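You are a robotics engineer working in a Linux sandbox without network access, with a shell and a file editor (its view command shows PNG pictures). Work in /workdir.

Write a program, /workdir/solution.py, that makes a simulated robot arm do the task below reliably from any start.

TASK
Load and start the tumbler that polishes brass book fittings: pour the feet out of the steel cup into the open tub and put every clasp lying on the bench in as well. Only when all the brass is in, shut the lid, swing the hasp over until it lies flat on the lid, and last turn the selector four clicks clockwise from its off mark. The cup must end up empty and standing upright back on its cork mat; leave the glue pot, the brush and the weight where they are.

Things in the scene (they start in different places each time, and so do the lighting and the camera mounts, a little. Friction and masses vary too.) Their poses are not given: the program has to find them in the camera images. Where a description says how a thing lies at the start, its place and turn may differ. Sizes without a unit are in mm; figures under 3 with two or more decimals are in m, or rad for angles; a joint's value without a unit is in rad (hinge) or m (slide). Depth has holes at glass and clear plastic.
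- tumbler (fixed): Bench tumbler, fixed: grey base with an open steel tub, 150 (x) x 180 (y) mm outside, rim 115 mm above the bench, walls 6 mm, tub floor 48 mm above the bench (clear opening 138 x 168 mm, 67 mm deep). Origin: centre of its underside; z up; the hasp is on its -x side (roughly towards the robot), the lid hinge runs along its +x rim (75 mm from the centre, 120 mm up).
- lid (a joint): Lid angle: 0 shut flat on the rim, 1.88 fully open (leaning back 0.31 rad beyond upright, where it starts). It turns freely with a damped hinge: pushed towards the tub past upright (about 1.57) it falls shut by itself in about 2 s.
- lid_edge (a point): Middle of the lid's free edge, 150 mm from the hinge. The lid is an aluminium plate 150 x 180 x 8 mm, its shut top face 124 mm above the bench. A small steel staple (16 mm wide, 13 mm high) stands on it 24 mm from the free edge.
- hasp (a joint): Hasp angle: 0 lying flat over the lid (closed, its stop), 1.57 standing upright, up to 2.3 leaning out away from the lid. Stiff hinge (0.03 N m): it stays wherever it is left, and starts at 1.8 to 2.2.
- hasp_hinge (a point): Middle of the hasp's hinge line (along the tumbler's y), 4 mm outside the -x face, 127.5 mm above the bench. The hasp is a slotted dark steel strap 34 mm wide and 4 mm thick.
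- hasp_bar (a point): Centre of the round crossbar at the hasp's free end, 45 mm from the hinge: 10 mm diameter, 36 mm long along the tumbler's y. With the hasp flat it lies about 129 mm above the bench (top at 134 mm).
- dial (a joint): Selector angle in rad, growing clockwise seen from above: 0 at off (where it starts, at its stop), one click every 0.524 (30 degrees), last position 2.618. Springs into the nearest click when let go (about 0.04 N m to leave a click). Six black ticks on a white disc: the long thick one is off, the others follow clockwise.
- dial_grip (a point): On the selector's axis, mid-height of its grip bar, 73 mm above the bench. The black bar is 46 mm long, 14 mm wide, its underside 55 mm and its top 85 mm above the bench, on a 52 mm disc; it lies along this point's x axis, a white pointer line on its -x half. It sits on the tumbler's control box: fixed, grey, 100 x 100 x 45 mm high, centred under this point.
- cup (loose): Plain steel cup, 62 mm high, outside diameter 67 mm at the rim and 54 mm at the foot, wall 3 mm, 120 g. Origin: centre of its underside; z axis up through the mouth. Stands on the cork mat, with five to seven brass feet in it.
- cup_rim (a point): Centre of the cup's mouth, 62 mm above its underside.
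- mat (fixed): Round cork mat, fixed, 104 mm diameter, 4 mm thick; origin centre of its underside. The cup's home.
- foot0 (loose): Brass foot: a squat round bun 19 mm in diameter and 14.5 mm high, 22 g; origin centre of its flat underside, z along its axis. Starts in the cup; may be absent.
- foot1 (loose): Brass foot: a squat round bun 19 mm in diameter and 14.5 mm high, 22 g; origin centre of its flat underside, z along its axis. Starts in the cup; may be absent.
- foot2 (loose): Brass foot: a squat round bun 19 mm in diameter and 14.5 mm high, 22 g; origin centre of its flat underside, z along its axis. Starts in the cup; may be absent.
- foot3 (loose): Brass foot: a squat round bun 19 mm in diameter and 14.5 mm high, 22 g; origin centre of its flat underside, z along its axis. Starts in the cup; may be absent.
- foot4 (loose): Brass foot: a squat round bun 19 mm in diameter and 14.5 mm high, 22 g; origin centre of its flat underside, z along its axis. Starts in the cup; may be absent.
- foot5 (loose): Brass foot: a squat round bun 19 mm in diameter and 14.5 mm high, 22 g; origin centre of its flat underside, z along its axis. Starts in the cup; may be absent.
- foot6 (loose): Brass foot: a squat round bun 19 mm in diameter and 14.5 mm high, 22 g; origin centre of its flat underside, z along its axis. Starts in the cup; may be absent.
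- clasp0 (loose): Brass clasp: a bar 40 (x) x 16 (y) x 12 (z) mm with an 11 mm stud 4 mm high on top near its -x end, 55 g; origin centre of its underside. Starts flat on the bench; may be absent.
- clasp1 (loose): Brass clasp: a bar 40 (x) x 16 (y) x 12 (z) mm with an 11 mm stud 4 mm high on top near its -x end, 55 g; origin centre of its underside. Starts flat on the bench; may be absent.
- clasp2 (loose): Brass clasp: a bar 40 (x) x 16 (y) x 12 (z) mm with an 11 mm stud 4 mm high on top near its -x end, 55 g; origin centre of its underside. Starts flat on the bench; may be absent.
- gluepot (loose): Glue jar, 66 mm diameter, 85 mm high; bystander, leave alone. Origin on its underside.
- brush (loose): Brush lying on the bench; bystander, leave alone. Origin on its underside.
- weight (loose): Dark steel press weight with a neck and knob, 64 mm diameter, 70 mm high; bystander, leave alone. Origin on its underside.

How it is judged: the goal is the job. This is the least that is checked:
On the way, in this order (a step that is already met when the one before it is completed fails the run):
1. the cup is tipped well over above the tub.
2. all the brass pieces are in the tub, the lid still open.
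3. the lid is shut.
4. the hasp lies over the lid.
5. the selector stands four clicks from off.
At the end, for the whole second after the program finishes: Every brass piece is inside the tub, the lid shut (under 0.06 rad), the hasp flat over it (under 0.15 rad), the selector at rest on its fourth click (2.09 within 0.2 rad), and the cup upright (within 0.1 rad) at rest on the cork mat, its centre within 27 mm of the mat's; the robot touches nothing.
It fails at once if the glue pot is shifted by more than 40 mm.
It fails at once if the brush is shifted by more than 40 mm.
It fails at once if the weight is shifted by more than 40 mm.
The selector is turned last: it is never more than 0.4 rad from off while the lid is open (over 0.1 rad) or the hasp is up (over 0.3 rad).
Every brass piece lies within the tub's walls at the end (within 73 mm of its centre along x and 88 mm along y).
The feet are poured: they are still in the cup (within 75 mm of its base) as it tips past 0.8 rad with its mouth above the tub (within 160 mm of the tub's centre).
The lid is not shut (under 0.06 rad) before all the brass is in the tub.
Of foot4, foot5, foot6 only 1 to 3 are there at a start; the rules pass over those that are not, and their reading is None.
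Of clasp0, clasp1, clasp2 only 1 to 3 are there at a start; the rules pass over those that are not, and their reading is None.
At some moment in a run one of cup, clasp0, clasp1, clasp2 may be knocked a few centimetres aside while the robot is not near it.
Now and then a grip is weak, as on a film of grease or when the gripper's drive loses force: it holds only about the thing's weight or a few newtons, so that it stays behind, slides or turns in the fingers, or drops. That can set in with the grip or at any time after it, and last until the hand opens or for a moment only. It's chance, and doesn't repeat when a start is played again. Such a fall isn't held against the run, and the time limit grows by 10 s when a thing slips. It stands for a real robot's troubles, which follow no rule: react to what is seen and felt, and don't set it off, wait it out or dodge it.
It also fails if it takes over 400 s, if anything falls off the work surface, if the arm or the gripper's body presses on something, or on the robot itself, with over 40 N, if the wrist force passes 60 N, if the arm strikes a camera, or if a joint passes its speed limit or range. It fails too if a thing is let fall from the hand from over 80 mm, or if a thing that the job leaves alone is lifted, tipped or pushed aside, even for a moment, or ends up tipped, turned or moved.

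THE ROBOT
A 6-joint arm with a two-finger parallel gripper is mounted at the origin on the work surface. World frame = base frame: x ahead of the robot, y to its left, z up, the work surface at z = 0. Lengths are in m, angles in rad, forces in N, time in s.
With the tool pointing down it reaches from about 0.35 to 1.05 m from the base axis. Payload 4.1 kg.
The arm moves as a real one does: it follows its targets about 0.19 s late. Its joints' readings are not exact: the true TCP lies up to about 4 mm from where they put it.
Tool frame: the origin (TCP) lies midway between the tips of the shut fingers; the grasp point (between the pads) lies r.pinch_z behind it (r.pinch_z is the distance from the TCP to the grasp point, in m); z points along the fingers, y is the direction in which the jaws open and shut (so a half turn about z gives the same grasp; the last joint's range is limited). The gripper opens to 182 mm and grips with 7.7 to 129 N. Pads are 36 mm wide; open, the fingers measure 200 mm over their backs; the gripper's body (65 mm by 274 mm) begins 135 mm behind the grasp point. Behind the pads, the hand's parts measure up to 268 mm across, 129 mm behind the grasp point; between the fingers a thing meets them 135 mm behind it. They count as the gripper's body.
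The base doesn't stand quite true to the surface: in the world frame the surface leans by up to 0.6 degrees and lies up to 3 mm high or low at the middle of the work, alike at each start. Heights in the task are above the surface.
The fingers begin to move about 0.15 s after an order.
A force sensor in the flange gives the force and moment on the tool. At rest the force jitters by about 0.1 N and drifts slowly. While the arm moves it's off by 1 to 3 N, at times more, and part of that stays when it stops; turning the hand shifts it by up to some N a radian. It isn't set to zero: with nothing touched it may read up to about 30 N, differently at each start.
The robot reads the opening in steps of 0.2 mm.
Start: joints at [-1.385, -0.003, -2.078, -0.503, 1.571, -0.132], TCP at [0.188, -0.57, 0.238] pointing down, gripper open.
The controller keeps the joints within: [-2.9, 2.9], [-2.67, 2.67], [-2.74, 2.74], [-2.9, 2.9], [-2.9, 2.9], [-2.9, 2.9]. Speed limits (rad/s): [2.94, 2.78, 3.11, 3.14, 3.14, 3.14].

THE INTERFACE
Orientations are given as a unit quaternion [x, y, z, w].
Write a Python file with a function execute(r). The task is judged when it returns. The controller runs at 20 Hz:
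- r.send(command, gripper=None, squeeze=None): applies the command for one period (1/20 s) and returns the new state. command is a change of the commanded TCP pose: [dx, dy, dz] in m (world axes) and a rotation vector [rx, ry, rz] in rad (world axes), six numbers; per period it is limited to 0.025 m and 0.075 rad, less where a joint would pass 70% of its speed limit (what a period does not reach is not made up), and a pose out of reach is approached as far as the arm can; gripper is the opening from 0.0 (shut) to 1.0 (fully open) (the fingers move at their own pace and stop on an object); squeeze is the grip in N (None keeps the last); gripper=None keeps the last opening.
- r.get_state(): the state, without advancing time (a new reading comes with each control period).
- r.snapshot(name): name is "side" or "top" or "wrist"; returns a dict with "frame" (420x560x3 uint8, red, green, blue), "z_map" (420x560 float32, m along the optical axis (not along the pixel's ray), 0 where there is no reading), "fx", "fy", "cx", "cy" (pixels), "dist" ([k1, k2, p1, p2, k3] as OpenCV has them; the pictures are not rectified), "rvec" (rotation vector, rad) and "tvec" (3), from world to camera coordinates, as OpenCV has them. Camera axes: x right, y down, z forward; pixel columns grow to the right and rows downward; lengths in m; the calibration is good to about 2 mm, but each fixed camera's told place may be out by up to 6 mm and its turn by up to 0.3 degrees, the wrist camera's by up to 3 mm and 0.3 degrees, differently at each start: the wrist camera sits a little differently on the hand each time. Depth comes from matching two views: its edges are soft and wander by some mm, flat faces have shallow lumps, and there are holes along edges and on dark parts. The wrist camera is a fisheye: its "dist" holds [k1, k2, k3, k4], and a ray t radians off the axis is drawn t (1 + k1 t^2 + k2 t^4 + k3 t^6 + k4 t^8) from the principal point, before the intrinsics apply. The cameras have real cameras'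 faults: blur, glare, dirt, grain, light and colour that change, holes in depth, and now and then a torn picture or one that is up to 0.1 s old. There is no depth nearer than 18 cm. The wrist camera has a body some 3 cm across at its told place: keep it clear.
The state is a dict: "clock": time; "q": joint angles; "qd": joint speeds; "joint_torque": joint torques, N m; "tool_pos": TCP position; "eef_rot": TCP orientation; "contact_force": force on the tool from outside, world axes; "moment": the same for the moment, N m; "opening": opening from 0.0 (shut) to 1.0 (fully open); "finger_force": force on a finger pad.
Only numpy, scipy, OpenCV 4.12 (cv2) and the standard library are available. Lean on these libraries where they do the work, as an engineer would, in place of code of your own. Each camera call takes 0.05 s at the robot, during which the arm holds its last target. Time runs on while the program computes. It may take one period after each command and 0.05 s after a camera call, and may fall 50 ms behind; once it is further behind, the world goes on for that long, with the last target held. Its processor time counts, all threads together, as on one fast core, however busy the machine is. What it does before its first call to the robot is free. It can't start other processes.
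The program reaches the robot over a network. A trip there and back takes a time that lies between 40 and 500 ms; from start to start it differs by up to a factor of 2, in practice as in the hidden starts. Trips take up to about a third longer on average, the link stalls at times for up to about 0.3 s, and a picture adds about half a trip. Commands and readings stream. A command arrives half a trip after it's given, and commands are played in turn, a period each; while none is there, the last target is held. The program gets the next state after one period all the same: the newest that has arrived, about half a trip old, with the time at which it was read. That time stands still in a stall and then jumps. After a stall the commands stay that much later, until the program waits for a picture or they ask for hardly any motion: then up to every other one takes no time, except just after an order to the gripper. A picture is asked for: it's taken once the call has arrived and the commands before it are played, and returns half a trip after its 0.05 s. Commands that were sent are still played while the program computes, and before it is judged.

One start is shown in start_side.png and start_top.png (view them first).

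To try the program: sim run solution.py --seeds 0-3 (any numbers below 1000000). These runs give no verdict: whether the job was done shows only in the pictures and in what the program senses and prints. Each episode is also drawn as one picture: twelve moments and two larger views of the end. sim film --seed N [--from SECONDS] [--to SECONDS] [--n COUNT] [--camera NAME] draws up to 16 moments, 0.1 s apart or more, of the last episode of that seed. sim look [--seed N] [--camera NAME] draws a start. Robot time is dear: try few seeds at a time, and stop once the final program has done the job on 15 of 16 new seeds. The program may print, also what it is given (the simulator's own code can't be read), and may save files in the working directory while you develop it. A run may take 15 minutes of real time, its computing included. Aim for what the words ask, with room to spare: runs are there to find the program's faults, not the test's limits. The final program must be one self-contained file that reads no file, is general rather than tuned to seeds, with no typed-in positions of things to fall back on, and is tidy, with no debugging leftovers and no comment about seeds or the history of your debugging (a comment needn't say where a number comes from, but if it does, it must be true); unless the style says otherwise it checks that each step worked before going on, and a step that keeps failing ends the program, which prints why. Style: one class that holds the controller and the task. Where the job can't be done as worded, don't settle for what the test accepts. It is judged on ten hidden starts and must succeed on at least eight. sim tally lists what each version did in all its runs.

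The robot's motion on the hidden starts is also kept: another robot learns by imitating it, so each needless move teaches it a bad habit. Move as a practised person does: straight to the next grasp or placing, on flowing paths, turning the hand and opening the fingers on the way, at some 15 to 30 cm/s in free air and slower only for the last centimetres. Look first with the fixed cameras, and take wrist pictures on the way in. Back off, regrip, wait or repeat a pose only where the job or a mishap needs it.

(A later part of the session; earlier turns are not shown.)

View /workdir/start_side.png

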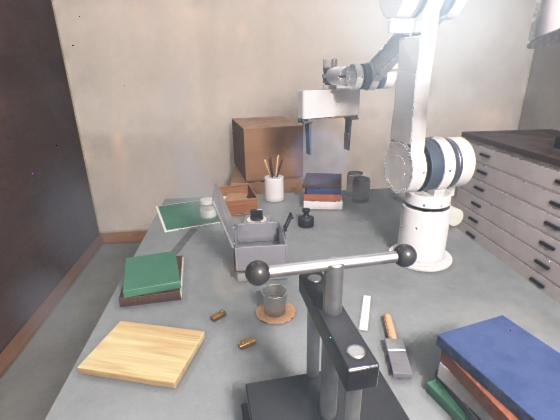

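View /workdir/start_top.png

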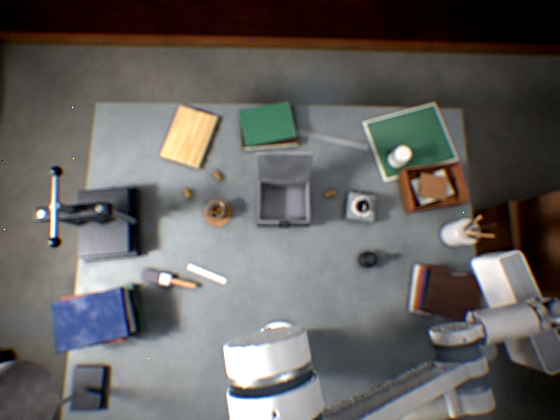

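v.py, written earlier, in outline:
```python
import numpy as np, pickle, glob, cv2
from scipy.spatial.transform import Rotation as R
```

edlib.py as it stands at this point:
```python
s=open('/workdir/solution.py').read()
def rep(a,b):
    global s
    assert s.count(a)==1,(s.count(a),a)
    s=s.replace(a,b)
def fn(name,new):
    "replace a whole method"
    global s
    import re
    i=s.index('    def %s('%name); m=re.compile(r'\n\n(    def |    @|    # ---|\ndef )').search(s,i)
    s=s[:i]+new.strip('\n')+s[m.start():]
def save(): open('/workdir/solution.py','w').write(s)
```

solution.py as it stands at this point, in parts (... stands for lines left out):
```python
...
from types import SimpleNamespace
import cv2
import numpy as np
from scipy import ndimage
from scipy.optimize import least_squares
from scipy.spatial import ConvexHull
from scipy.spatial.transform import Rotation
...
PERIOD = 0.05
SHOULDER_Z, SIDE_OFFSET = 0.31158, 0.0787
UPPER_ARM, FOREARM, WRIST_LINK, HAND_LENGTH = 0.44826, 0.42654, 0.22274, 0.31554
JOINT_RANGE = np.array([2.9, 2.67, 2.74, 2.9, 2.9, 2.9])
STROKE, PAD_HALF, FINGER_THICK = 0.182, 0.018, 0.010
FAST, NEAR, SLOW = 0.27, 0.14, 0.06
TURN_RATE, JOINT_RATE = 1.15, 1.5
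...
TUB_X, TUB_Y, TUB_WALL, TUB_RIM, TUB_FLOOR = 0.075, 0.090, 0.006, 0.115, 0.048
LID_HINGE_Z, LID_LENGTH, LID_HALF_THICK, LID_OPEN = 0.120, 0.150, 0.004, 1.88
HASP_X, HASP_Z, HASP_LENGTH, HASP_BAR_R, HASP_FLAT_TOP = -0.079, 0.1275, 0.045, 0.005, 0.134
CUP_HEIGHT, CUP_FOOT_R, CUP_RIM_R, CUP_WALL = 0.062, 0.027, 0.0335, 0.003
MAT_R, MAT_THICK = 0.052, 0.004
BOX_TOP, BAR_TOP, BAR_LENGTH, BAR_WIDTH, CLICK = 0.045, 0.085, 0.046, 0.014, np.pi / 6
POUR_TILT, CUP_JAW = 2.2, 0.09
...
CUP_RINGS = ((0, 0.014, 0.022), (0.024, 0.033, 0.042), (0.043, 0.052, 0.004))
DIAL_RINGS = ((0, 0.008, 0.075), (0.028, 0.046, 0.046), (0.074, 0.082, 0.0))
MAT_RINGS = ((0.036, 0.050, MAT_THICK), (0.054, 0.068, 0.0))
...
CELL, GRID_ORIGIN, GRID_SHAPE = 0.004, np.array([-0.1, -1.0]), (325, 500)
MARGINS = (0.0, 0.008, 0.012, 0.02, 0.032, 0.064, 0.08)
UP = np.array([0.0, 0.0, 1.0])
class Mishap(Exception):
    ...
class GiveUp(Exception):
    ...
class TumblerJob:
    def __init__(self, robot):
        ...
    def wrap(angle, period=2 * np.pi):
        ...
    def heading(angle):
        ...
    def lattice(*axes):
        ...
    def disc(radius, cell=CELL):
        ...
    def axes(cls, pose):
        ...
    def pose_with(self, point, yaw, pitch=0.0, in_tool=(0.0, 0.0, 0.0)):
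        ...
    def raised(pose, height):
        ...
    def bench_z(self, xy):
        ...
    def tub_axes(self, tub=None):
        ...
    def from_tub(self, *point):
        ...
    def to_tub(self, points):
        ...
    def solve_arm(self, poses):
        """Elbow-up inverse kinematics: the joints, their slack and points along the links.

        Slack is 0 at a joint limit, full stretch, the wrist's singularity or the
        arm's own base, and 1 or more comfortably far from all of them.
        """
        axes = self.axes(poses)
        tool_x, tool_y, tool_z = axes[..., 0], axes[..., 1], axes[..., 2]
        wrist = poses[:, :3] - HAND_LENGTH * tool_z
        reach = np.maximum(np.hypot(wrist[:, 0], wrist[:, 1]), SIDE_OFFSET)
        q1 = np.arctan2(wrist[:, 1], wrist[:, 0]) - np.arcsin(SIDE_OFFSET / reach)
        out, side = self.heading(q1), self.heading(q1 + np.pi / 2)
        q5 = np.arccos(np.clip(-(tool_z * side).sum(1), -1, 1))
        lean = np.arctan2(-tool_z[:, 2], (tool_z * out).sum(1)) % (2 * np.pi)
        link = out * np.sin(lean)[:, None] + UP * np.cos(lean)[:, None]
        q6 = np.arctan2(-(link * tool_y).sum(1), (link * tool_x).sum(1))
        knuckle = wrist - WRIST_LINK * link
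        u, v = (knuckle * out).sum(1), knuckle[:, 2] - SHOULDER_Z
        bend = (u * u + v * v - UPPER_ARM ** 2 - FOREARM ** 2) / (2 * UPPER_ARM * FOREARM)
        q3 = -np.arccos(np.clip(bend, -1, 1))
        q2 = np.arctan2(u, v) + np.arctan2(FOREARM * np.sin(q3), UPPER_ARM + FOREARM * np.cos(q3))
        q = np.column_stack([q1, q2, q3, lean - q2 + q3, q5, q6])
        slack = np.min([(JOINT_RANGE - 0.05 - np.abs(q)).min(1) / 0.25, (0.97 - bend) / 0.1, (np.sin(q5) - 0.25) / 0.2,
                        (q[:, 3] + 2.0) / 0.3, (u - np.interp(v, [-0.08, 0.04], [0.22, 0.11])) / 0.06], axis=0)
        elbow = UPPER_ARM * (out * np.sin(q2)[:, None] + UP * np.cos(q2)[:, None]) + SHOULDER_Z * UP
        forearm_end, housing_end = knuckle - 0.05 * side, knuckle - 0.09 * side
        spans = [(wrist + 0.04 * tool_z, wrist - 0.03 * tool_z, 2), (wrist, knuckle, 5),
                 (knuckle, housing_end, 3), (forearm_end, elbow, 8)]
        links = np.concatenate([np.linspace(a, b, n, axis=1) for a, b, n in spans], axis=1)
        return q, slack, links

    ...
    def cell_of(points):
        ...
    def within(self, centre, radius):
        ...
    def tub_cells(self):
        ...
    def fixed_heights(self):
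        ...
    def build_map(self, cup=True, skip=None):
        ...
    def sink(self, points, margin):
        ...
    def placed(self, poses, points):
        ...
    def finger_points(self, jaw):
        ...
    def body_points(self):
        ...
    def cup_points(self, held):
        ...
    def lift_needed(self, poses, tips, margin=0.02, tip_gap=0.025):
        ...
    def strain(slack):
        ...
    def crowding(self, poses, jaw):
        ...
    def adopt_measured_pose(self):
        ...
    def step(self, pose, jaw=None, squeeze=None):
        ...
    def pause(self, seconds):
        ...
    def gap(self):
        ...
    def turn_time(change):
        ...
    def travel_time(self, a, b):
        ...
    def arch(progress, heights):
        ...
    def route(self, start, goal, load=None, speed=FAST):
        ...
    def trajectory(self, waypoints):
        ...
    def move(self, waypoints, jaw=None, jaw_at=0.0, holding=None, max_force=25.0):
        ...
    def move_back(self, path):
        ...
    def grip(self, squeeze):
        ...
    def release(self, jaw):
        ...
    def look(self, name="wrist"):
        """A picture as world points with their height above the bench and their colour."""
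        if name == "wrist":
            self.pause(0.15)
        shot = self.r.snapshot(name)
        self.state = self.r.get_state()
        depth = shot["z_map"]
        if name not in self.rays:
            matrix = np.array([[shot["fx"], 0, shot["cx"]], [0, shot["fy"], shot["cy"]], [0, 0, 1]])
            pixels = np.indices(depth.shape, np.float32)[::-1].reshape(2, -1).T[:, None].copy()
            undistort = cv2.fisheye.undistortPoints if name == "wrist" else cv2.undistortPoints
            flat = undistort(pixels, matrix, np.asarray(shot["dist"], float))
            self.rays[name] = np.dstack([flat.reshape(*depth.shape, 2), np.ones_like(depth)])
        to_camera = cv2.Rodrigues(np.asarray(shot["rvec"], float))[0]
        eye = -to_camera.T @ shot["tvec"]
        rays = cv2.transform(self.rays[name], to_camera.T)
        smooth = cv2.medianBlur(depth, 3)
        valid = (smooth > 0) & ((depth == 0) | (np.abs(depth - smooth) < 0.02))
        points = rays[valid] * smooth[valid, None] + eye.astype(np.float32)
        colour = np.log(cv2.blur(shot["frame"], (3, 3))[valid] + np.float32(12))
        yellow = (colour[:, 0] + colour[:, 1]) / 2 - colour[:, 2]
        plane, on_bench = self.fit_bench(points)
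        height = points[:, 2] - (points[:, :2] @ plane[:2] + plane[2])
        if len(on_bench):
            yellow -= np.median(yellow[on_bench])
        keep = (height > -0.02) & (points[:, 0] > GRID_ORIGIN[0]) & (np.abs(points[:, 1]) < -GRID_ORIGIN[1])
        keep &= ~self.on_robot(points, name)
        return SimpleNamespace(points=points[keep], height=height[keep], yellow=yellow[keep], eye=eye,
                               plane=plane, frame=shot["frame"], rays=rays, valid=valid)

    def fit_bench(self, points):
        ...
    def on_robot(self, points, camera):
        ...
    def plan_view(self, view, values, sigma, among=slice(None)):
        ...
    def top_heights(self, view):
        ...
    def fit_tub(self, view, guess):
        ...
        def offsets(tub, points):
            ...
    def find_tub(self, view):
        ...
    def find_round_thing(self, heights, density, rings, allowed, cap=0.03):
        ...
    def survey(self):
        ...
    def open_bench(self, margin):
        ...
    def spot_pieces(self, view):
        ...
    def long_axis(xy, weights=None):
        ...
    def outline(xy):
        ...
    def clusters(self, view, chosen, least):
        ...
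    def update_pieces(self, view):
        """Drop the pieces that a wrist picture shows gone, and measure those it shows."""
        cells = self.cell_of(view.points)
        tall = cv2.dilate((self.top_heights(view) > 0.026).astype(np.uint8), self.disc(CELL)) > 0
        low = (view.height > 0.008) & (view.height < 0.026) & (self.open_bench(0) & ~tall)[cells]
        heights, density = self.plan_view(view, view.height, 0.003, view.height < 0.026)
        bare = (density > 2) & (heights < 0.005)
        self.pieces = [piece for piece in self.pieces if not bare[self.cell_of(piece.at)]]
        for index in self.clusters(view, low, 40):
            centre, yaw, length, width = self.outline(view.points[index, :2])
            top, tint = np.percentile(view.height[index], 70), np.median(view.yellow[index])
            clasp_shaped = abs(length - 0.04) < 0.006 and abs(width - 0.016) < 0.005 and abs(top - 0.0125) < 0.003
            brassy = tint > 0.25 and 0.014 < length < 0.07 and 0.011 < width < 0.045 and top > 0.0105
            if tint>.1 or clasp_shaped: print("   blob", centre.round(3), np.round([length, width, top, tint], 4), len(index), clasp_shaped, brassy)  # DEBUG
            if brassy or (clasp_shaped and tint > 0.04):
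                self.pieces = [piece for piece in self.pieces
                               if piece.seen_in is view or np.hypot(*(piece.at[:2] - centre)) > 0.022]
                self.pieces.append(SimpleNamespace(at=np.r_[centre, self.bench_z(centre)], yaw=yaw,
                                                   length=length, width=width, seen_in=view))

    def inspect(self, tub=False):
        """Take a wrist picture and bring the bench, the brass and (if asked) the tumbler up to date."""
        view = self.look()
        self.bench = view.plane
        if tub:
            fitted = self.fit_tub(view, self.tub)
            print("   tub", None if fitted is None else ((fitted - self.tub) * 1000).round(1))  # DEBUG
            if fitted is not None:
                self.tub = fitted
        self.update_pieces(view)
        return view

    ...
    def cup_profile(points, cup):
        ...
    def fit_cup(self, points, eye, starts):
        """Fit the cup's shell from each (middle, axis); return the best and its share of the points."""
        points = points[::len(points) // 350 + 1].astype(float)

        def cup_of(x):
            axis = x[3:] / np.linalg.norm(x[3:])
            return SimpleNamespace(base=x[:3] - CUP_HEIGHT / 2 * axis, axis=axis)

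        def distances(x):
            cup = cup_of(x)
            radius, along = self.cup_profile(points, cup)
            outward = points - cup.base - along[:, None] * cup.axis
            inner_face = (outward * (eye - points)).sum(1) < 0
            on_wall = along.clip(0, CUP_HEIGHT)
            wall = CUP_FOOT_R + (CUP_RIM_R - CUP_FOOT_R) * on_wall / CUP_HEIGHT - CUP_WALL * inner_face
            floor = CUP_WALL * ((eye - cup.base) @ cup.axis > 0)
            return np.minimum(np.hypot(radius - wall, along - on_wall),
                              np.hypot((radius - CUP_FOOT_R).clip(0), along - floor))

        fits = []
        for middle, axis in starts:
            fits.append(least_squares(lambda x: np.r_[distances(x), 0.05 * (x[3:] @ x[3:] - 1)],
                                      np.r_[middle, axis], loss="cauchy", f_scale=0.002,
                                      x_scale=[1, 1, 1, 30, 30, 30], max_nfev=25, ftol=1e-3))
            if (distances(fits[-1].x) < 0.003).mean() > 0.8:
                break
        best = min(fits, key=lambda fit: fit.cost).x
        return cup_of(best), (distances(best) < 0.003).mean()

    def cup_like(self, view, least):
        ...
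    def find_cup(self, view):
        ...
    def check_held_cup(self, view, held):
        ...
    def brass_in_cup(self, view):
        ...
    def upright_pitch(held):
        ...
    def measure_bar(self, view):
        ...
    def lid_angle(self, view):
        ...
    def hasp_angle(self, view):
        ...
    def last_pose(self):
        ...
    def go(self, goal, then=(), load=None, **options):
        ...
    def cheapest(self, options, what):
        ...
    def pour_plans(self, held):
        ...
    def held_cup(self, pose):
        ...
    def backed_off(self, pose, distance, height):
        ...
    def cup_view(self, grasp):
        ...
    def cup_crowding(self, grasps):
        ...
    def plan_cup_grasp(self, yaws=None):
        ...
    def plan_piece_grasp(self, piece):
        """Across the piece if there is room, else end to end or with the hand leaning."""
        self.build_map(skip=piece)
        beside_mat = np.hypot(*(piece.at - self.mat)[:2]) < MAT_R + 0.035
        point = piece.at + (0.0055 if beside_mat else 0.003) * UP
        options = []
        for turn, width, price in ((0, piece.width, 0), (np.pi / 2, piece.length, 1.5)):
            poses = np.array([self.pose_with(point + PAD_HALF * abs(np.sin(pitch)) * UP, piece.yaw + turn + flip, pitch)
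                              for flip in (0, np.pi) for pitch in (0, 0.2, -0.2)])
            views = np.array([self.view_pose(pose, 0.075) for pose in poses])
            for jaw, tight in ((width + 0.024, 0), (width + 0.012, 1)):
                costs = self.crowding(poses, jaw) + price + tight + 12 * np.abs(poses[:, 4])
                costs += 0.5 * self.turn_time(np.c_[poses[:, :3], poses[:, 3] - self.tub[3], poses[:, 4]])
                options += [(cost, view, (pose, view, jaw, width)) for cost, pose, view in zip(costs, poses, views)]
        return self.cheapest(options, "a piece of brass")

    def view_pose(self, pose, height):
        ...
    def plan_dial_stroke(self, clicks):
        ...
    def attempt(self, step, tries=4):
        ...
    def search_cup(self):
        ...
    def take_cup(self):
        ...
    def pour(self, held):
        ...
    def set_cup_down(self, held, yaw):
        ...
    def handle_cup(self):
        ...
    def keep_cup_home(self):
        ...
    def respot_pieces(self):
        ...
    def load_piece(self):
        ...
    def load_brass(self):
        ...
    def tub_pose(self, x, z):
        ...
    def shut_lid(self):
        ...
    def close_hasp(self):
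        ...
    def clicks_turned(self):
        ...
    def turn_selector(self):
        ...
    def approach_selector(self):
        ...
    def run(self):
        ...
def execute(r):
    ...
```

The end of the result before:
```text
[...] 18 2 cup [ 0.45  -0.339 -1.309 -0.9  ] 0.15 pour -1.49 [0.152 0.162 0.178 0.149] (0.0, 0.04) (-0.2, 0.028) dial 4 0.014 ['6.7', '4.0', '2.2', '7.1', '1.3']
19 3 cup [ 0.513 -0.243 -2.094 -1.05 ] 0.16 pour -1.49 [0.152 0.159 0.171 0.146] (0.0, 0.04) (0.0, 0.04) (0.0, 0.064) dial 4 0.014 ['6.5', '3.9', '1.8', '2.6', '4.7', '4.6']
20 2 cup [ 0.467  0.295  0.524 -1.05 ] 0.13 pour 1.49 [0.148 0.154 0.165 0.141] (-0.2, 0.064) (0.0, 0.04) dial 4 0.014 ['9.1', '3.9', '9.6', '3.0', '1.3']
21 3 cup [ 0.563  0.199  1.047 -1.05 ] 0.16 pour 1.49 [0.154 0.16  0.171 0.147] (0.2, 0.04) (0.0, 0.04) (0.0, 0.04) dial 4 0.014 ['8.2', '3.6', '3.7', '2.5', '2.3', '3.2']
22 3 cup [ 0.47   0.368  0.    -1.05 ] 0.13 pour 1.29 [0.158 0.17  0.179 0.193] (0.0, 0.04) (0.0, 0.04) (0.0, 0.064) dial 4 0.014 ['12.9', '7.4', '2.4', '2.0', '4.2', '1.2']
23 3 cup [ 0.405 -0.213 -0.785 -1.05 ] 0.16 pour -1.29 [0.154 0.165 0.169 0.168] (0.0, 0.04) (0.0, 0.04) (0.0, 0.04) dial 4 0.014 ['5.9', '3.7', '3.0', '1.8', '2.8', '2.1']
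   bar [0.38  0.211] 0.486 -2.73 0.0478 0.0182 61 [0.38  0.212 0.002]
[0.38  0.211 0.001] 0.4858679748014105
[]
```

```bash
cd /workdir; sed -i 's/JOINT_RANGE - 0.05 - np.abs(q)).min(1) \/ 0.25/JOINT_RANGE - 0.02 - np.abs(q)).min(1) \/ 0.2/' solution.py
cat > mk.sh <<'E'
# dev.py = solution.py + recorder (+ optional fault file)
sed '/^def execute/,$d' solution.py > dev.py; cat ${1:-/dev/null} rec.py >> dev.py
E
cat > rec.py <<'E'
import pickle, traceback
class Rec:
    def __init__(s,r): s.r=r; s.pinch_z=r.pinch_z; s.log=[]; s.pics=[]
    def get_state(s): return s.r.get_state()
    def send(s,c,gripper=None,squeeze=None):
        if 'fault' in globals(): gripper,squeeze=fault(s,gripper,squeeze)
        st=s.r.send(c,gripper=gripper,squeeze=squeeze); s.log.append((st,s.job.pose,gripper)); return st
    def snapshot(s,n):
        p=s.r.snapshot(n); j=s.job; s.pics.append((n,p,s.r.get_state(),{k:getattr(j,k,None) for k in('pose','tub','bench','dial','mat','lid_open')})); return p
def execute(r):
    w=Rec(r); w.job=TumblerJob(w)
    try: w.job.run()
    except Exception: print(traceback.format_exc())
    t=w.job.tub; name='r_%d_%d'%(round(t[0]*1000),round(t[1]*1000)); print(name)
    pickle.dump((w.log,w.pics),open('/workdir/data/%s.pkl'%name,'wb'))
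E
sh mk.sh; time sim run dev.py --seeds 0
```

```text
seed 0: ran (22.28 s, 1.13 s of it while the program computed)
  peaks (forces smoothed over 0.04 s; joint_speed as a share of its limit): {'wrist_N': 8.78, 'joint_speed': 0.44}
  printed:
       bar [ 0.3781 -0.271 ] 3.135 3.121 0.0442 0.0214 65 [ 0.376  -0.276  -0.0044]
       plan the cup 8.2
       cup [0.5688 0.2058 0.0208] [-0.016 -0.045  0.999] 0.79 4193 prior [0.58   0.208  0.0027] 0.0033
       mat [0.576  0.204  0.0034] 0.20895731
       plan the cup 5.0
       grip 0.06338427755819061 58.66966707741085 [ 0.566  0.197  0.03  -1.833  0.75 ]
       plan the pour 3.2
       tub [-1.8  3.8  4.   8.6]
       blob [ 0.592 -0.259] [0.0435 0.0275 0.0118 0.5038] 240 False True
       held [ 0.0097  0.0009 -0.0122] 0.046832197450283664 0.007 0.79 8733 gap 0.06338427755819061 59.23734875956143
       pour [[ 6.090e-01  2.800e-02  1.430e-01 -1.840e+00  7.970e-01]
     [ 6.010e-01 -1.000e-03  1.640e-01 -1.840e+00  6.300e-02]
     [ 5.970e-01 -1.700e-02  1.970e-01 -1.840e+00 -6.700e-01]
     [ 5.940e-01 -2.600e-02  1.580e-01 -1.840e+00 -1.403e+00]] [ 0.6   -0.047  0.001 -0.19 ]
       held [-0.0083 -0.0011  0.013 ] -0.07576743152233023 0.037 0.95 8329 gap 0.06314049187527448 59.093464654361014
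       plan the mat 1.7
       held [ 0.0044 -0.0035  0.004 ] 0.015899893453384162 0.028 0.91 8743 gap 0.06314049187527448 59.212999192022835
       down [  6.5   3.6 -15.8]
       plan a view of the cup 0.5
       cup [0.5754 0.2094 0.0163] [-0.002 -0.032  0.999] 0.86 2600 prior [0.576  0.204  0.0074] 0.0041
       inside 0 0 1379
    20.7 s: load_piece: there is no free way to a piece of brass
    20.7 s: load_piece: there is no free way to a piece of brass
    20.7 s: load_piece: there is no free way to a piece of brass
    20.7 s: load_piece: there is no free way to a piece of brass
    20.7 s: load_piece: there is no free way to a piece of brass
    stopped: load_piece failed 5 times, last because there is no free way to a piece of brass
    r_600_-47
seed 0 drawn, picture: /workdir/pics/film_26_0.png
1 run

real	0m43.738s
user	0m0.021s
sys	0m0.005s
```

View /workdir/pics/film_26_0.png

```bash
cd /workdir; cat > show.py <<'E'
from v import *
import sys
log,pics=pickle.load(open('data/%s.pkl'%sys.argv[1],'rb'));out=[]
W=[p for p in pics if p[0]=='wrist'];a,b=(int(x) for x in sys.argv[2:4]) if len(sys.argv)>2 else (0,99)
for n,s,st,m in W[a:b]:
    P=cloud(s);z=cv2.applyColorMap(np.clip((P[...,2]+.02)/.22*255,0,255).astype(np.uint8),cv2.COLORMAP_TURBO); z[s['z_map']==0]=0
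    im=np.hstack([s['frame'][:320,:,::-1],z[:320,100:460]]);cv2.putText(im,'%.1f'%st['clock'],(5,20),0,.7,(0,255,255),2);out.append(im)
if len(out)%2:out.append(out[0]*0)
cv2.imwrite('pics/s.png',np.vstack([np.hstack(out[i:i+2]) for i in range(0,len(out),2)]))
E
python3 show.py r_600_-47
```

View /workdir/pics/s.png

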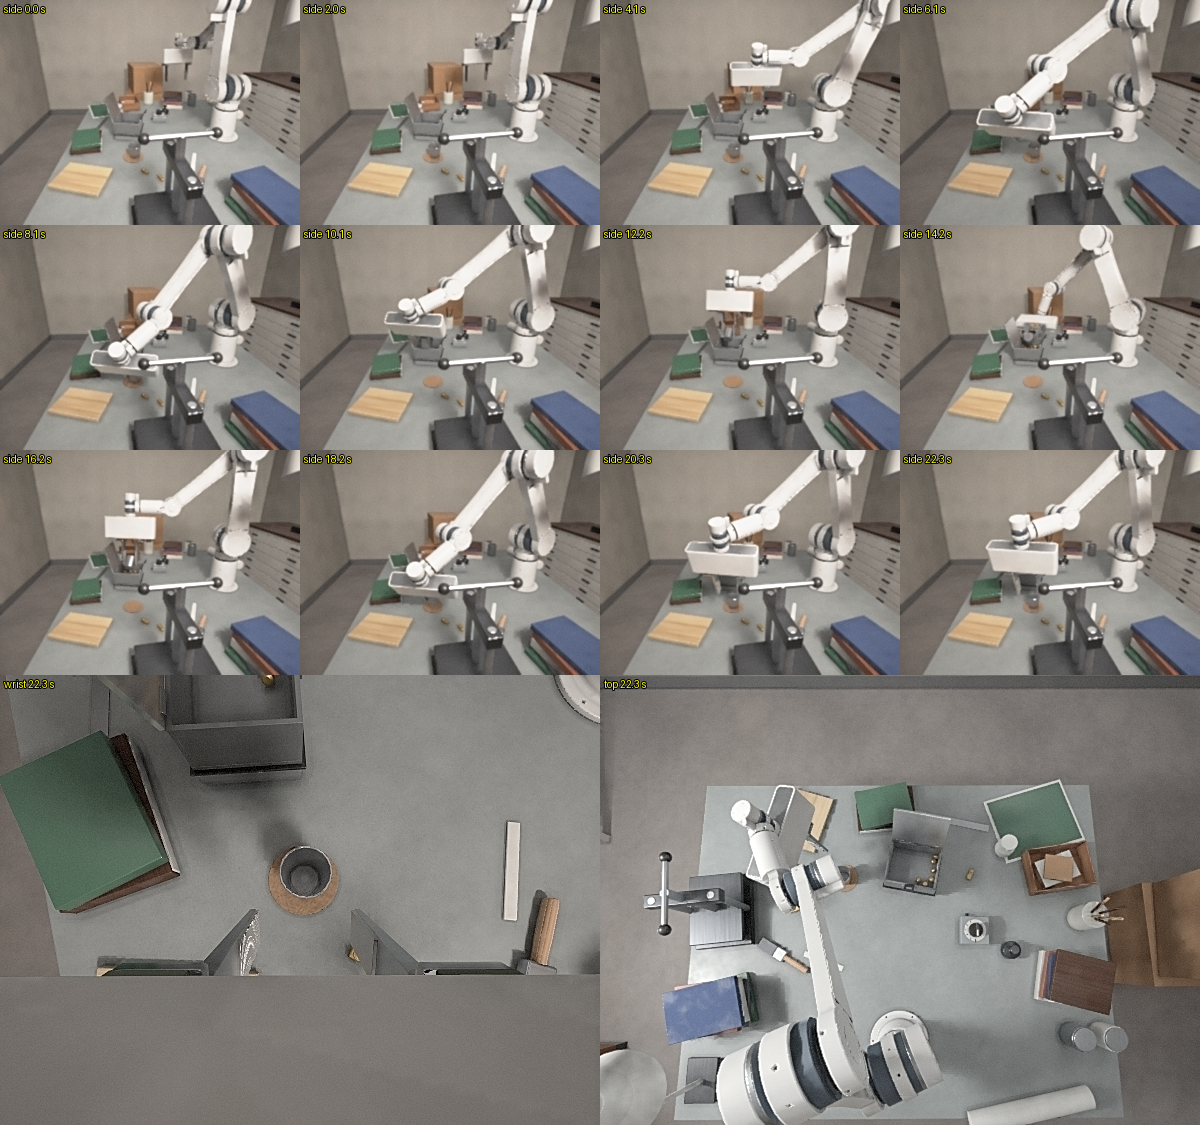

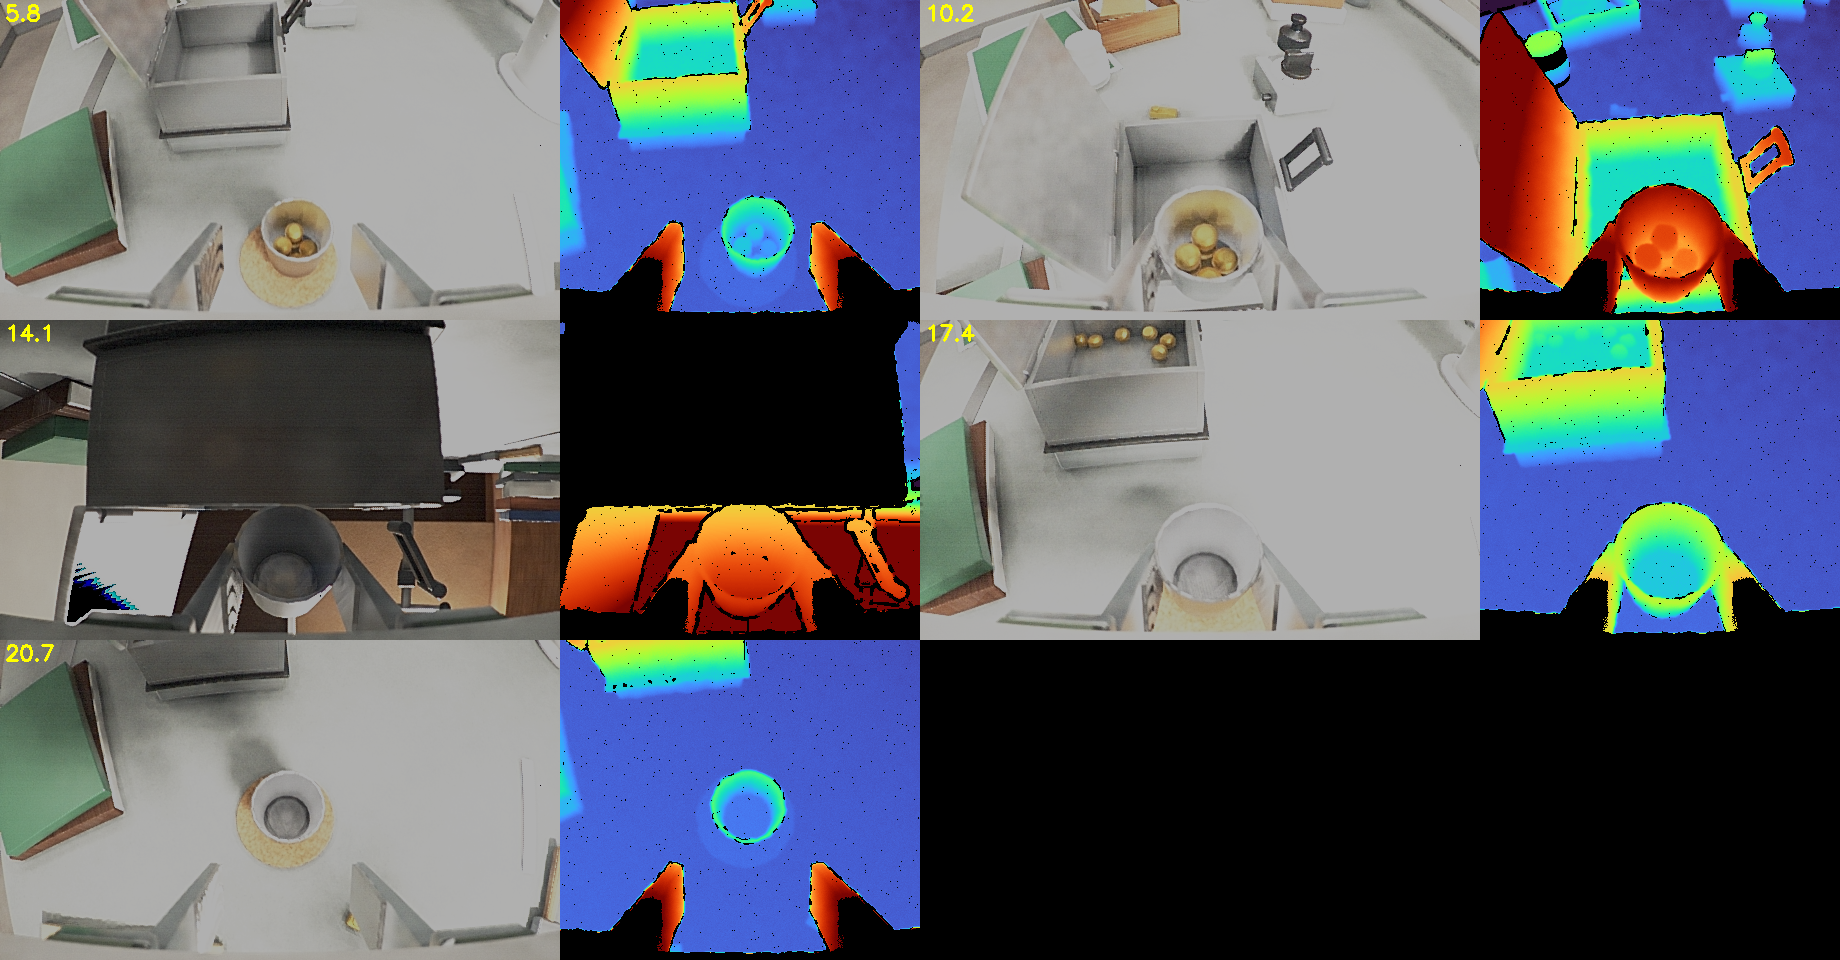

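```bash
cd /workdir; cat > ed.py <<'E'
from edlib import *
rep("""        fits = []
        for middle, axis in starts:
            fits.append(least_squares(lambda x: np.r_[distances(x), 0.05 * (x[3:] @ x[3:] - 1)],
                                      np.r_[middle, axis], loss="cauchy", f_scale=0.002,
""","""        def residuals(x):
            radius, along = self.cup_profile(points, cup_of(x))
            rim = np.sort(np.where(radius < CUP_RIM_R + 0.006, along, 0))[-len(points) // 40:].mean()
            return np.r_[distances(x), np.full(40, rim - CUP_HEIGHT + 0.002), 0.05 * (x[3:] @ x[3:] - 1)]

        fits = []
        for middle, axis in starts:
            fits.append(least_squares(residuals, np.r_[middle, axis], loss="cauchy", f_scale=0.002,
""")
rep("""        self.bench = view.plane
""","""        if view.shows_bench:
            self.bench = view.plane
""")
rep("plane=plane, frame=shot[\"frame\"], rays=rays, valid=valid)","plane=plane, shows_bench=len(on_bench) > 1200)")
rep("""        point = piece.at + (0.0055 if beside_mat else 0.003) * UP
""","""        point = np.r_[piece.at[:2], self.bench_z(piece.at) + (0.0055 if beside_mat else 0.003)]
""")
rep("""            if brassy or (clasp_shaped and tint > 0.04):
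""","""            if brassy or (clasp_shaped and tint > 0.04):
                if np.hypot(*(centre - view.eye[:2])) > 0.15:
                    length, width = min(length, 0.04), 0.016
""")
rep("""        self.update_pieces(view)
        return view""","""        if view.shows_bench:
            self.update_pieces(view)
        return view""")
save()
E
python3 ed.py; sh mk.sh; sim run dev.py --seeds 0-1
```

```text
seed 0: ran (106.64 s, 3.79 s of it while the program computed)
  peaks (forces smoothed over 0.04 s; joint_speed as a share of its limit): {'wrist_N': 36.83, 'joint_speed': 0.37}
  printed:
       bar [ 0.3804 -0.2698] 3.135 3.121 0.0442 0.0214 65 [ 0.376  -0.268  -0.0045]
       plan the cup 8.2
       cup [0.5649 0.1846 0.0281] [0.068 0.57  0.819] 0.43 4209 prior [0.58   0.208  0.0026] 0.003
       cup [0.5684 0.2078 0.0088] [ 0.008 -0.062  0.998] 0.73 4201 prior [0.58   0.208  0.0026] 0.0032
       mat [0.576  0.208  0.0033] 0.18826908
       plan the cup 5.0
       cup [0.5616 0.1877 0.0254] [0.168 0.424 0.89 ] 0.49 4121 prior [0.5686 0.2059 0.0071] 0.003
       cup [0.5704 0.2072 0.0089] [-0.039 -0.049  0.998] 0.73 4097 prior [0.5686 0.2059 0.0071] 0.0033
       plan the cup 5.0
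       cup [0.5605 0.1879 0.0262] [0.243 0.427 0.871] 0.48 4102 prior [0.5692 0.2057 0.0073] 0.003
       cup [0.5718 0.2062 0.0092] [-0.068 -0.027  0.997] 0.71 4158 prior [0.5692 0.2057 0.0073] 0.0033
    10.7 s: handle_cup: the cup keeps moving out of the grasp's way
       cup [0.5694 0.2062 0.0192] [-0.028 -0.05   0.998] 0.77 4088 prior [0.5697 0.2054 0.0072] 0.0033
       plan the cup 5.0
       cup [0.5703 0.2071 0.0092] [-0.03  -0.053  0.998] 0.71 4162 prior [0.5686 0.2046 0.0073] 0.0033
       plan the cup 5.0
       grip 0.06314049187527448 58.985912916468806 [ 0.567  0.198  0.03  -1.833  0.75 ]
       plan the pour 3.2
       tub [-4.   2.6  4.2 10.5]
       blob [ 0.591 -0.255] [0.0409 0.0397 0.012  0.5152] 235 False True
       held [ 0.0065  0.0019 -0.008 ] 0.17459031771386602 -0.004 0.77 8873 gap 0.06045884936319719 59.41256319865474
       pour [[ 0.61   0.03   0.145 -1.839  0.925]
     [ 0.601 -0.004  0.16  -1.839  0.191]
     [ 0.596 -0.023  0.184 -1.839 -0.542]
     [ 0.593 -0.032  0.156 -1.839 -1.275]] [ 0.6   -0.048  0.001 -0.189]
       blob [0.24  0.335] [0.0316 0.0123 0.0135 0.3584] 40 False True
       held [ 0.0002 -0.0008  0.0041] -0.012119323620178757 0.014 0.91 8622 gap 0.06021506368028108 59.60938293970685
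       plan the mat 2.5
       blob [0.614 0.21 ] [0.0314 0.0146 0.0132 0.2545] 46 False True
       held [-0.0006 -0.0033  0.0108] 0.001966503031639033 0.0 0.95 8957 gap 0.06021506368028108 59.67152362703928
       down [  6.    2.8 -17.3]
       plan a view of the cup 0.7
       cup [0.5772 0.2149 0.0095] [-0.012 -0.046  0.999] 0.83 2610 prior [0.576  0.208  0.0073] 0.0041
       inside 0 0 1364
       plan a piece of brass 1.3
       blob [0.459 0.401] [0.0343 0.0177 0.0124 0.2209] 122 True False
       blob [0.523 0.339] [0.0405 0.015  0.0124 0.4111] 713 True True
       plan a piece of brass 0.4
       grip 0.015602283706631534 30.004158318042755 [-1.   7.1 -6. ] [ 0.523  0.339  0.008 -0.75   0.   ]
       plan the tub 1.4
       plan a piece of brass 2.0
       blob [ 0.589 -0.264] [0.0396 0.0159 0.0122 0.3972] 805 True True
       plan a piece of brass 2.5
       grip 0.03924949494949495 30.00173270702362 [ 8.8  3.  -5.7] [ 0.589 -0.264  0.006 -2.057  0.   ]
       plan the tub 1.7
       plan a piece of brass 2.9
       blob [0.457 0.386] [0.0403 0.0162 0.0124 0.4205] 833 True True
       blob [0.698 0.394] [0.1601 0.0243 0.0177 0.1559] 1466 False False
       plan a piece of brass 0.8
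       grip 0.015602283706631534 29.996152818202972 [ 2.7  7.1 -8.3] [ 0.457  0.386  0.008 -1.233  0.   ]
       plan the tub 2.1
    50.6 s: load_piece: the load slipped out of the fingers
       plan a piece of brass 1.2
       blob [0.456 0.384] [0.0398 0.015  0.0123 0.2444] 732 True False
       plan a piece of brass 0.6
       grip 0.015602283706631534 29.999991059303284 [ 2.6  7.2 -6.6] [ 0.456  0.384  0.008 -1.249  0.   ]
       plan the tub 2.1
       plan a piece of brass 7.3
    62.2 s: load_piece: the brass is not where it was seen
       tub [-0.6 -1.3  3.3  0.3]
       lid 0.39186013298780054 2.218869242441148 69.1667
       lid -0.00029758242686421976 2.2275915782634095 69.8083
       tub None
       lidz 0.12412173807746922
       press [-0.7 -1.4  0.1]
       hasp 0.07404573144871147 -0.0028690799664340327
       plan the selector 1.5
       home [-0.064  0.024  0.004] 0.3467215
    76.0 s: the cup is not seen on the middle of its mat
       plan the cup 6.2
       cup [0.4955 0.2241 0.0068] [-0.047 -0.026  0.999] 0.88 2362 prior [0.512 0.232 0.011] 0.0051
       plan the cup 4.3
       grip 0.06411563460693895 59.99694532751619 [0.494 0.223 0.026 0.262 0.   ]
       plan the mat 0.3
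       held [-0.0036 -0.0004  0.0026] -0.02273522294176622 0.011 0.96 8484 gap 0.06411563460693895 60.005091900584375
       down [ -4.4   2.2 -12.5]
       plan a view of the cup 0.2
       cup [0.5767 0.2091 0.0109] [ 0.056 -0.011  0.998] 0.84 2710 prior [0.576  0.208  0.0073] 0.0052
       inside 0 0 1442
       home [0.016 0.004 0.002] 0.22829528
       bar [ 0.3741 -0.2671] 3.123 3.109 0.0501 0.0153 647 [ 0.3804 -0.2698 -0.0045]
       plan the selector 0.8
       grip 0.014139569609134827 [-5.8  6.7 -3.8] 2.0943951023931953
    94.1 s: turn_selector: the hand met something
       bar [ 0.3825 -0.2556] 2.017 1.438 0.0537 0.0534 635 [ 0.3741 -0.2671  0.0022]
       plan the selector 1.2
       grip 0.021453140096618355 [-17.8  -4.5   2.7] 1.0471975511965976
    99.0 s: turn_selector: the hand met something
       bar [ 0.3662 -0.2642] 1.557 1.554 0.0501 0.0406 711 [ 0.3825 -0.2556  0.0017]
       plan the selector 1.1
    100.6 s: turn_selector: the hand met something
       bar [ 0.3641 -0.2669] 1.814 1.555 0.0521 0.0503 1469 [ 0.3662 -0.2642  0.0015]
       plan the selector 1.3
       grip 0.027060210803689064 [ 27.7   7.7 -26.3] 0.5235987755982988
    105.0 s: turn_selector: the hand met something
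    stopped: turn_selector failed 4 times, last because the hand met something
    r_599_-49
seed 1: ran (32.92 s, 1.11 s of it while the program computed)
  peaks (forces smoothed over 0.04 s; joint_speed as a share of its limit): {'wrist_N': 10.63, 'joint_speed': 0.38}
  printed:
       bar [ 0.2919 -0.3363] 2.647 2.573 0.0477 0.0218 76 [ 0.292  -0.332  -0.0014]
       plan the cup 10.8
       blob [0.258 0.327] [0.0901 0.0292 0.0163 0.3837] 651 False False
       blob [0.494 0.185] [0.0296 0.0175 0.0135 0.6254] 487 False True
       blob [0.68  0.319] [0.0123 0.0028 0.0146 0.3879] 70 False False
       blob [0.751 0.298] [0.0364 0.0061 0.0169 0.482 ] 232 False False
       cup [0.4705 0.3397 0.0105] [-0.043 -0.004  0.999] 0.9 4738 prior [0.464  0.352  0.0074] 0.0047
       mat [0.46   0.34   0.0046] 0.17889443
       plan the cup 7.2
       grip 0.06192156346069389 59.274361168876766 [ 0.464  0.348  0.034 -1.047 -1.05 ]
       plan the pour 5.1
       tub None
       blob [0.498 0.182] [0.0552 0.0167 0.0124 0.4143] 119 False True
       held [-0.0054 -0.0001  0.0033] 0.008569151070344505 0.007 0.95 8311 gap 0.06192156346069389 59.62480446059402
       pour [[ 0.466 -0.158  0.152 -2.208 -1.041]
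     [ 0.49  -0.125  0.161 -2.208 -0.308]
     [ 0.505 -0.106  0.175 -2.208  0.425]
     [ 0.51  -0.098  0.152 -2.208  1.159]] [ 0.522 -0.102  0.    -0.717]
       held [ 0.0055 -0.0028 -0.0015] 0.01612731599291095 0.005 0.96 8393 gap 0.061677777777777776 59.55174585063162
       plan the mat 2.6
       blob [0.28  0.357] [0.1603 0.0264 0.0158 0.2995] 1515 False False
       held [ 0.0006  0.0025 -0.0037] -0.020940403867698354 0.007 0.95 8604 gap 0.061677777777777776 59.67363217079594
       down [ 2.8 -6.5 -9.6]
       plan a view of the cup 1.1
       blob [0.237 0.3  ] [0.0306 0.0148 0.017  0.3852] 157 False True
       blob [0.264 0.34 ] [0.0354 0.008  0.0168 0.3882] 239 False False
       blob [0.492 0.181] [0.0409 0.0155 0.0123 0.6128] 510 True True
       blob [0.767 0.295] [0.0321 0.0061 0.0176 0.4231] 94 False False
       blob [0.775 0.416] [0.068  0.025  0.018  0.3725] 295 False True
       cup [0.4587 0.3433 0.0097] [ 0.014 -0.067  0.998] 0.86 2762 prior [0.46   0.34   0.0086] 0.0036
       inside 0 0 1320
       plan a piece of brass 1.4
       blob [0.26  0.325] [0.0849 0.0233 0.0181 0.385 ] 782 False False
       blob [0.494 0.179] [0.0399 0.0158 0.0123 0.619 ] 801 True True
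       plan a piece of brass 0.5
       grip 0.015846069389547652 29.996489882469177 [-2.8 -7.4  4. ] [ 0.494  0.179  0.006 -1.815  0.   ]
       plan the tub 1.3
       plan a piece of brass 17.7
       blob [0.246 0.309] [0.0451 0.0173 0.0184 0.3368] 460 False True
    31.4 s: load_piece: there is no free way to a piece of brass
    31.4 s: load_piece: there is no free way to a piece of brass
    31.4 s: load_piece: there is no free way to a piece of brass
    31.4 s: load_piece: there is no free way to a piece of brass
    31.4 s: load_piece: there is no free way to a piece of brass
    stopped: load_piece failed 5 times, last because there is no free way to a piece of brass
    r_522_-102
seed 0 drawn, picture: /workdir/pics/film_28_0.png
seed 1 drawn, picture: /workdir/pics/film_28_1.png
2 run
```

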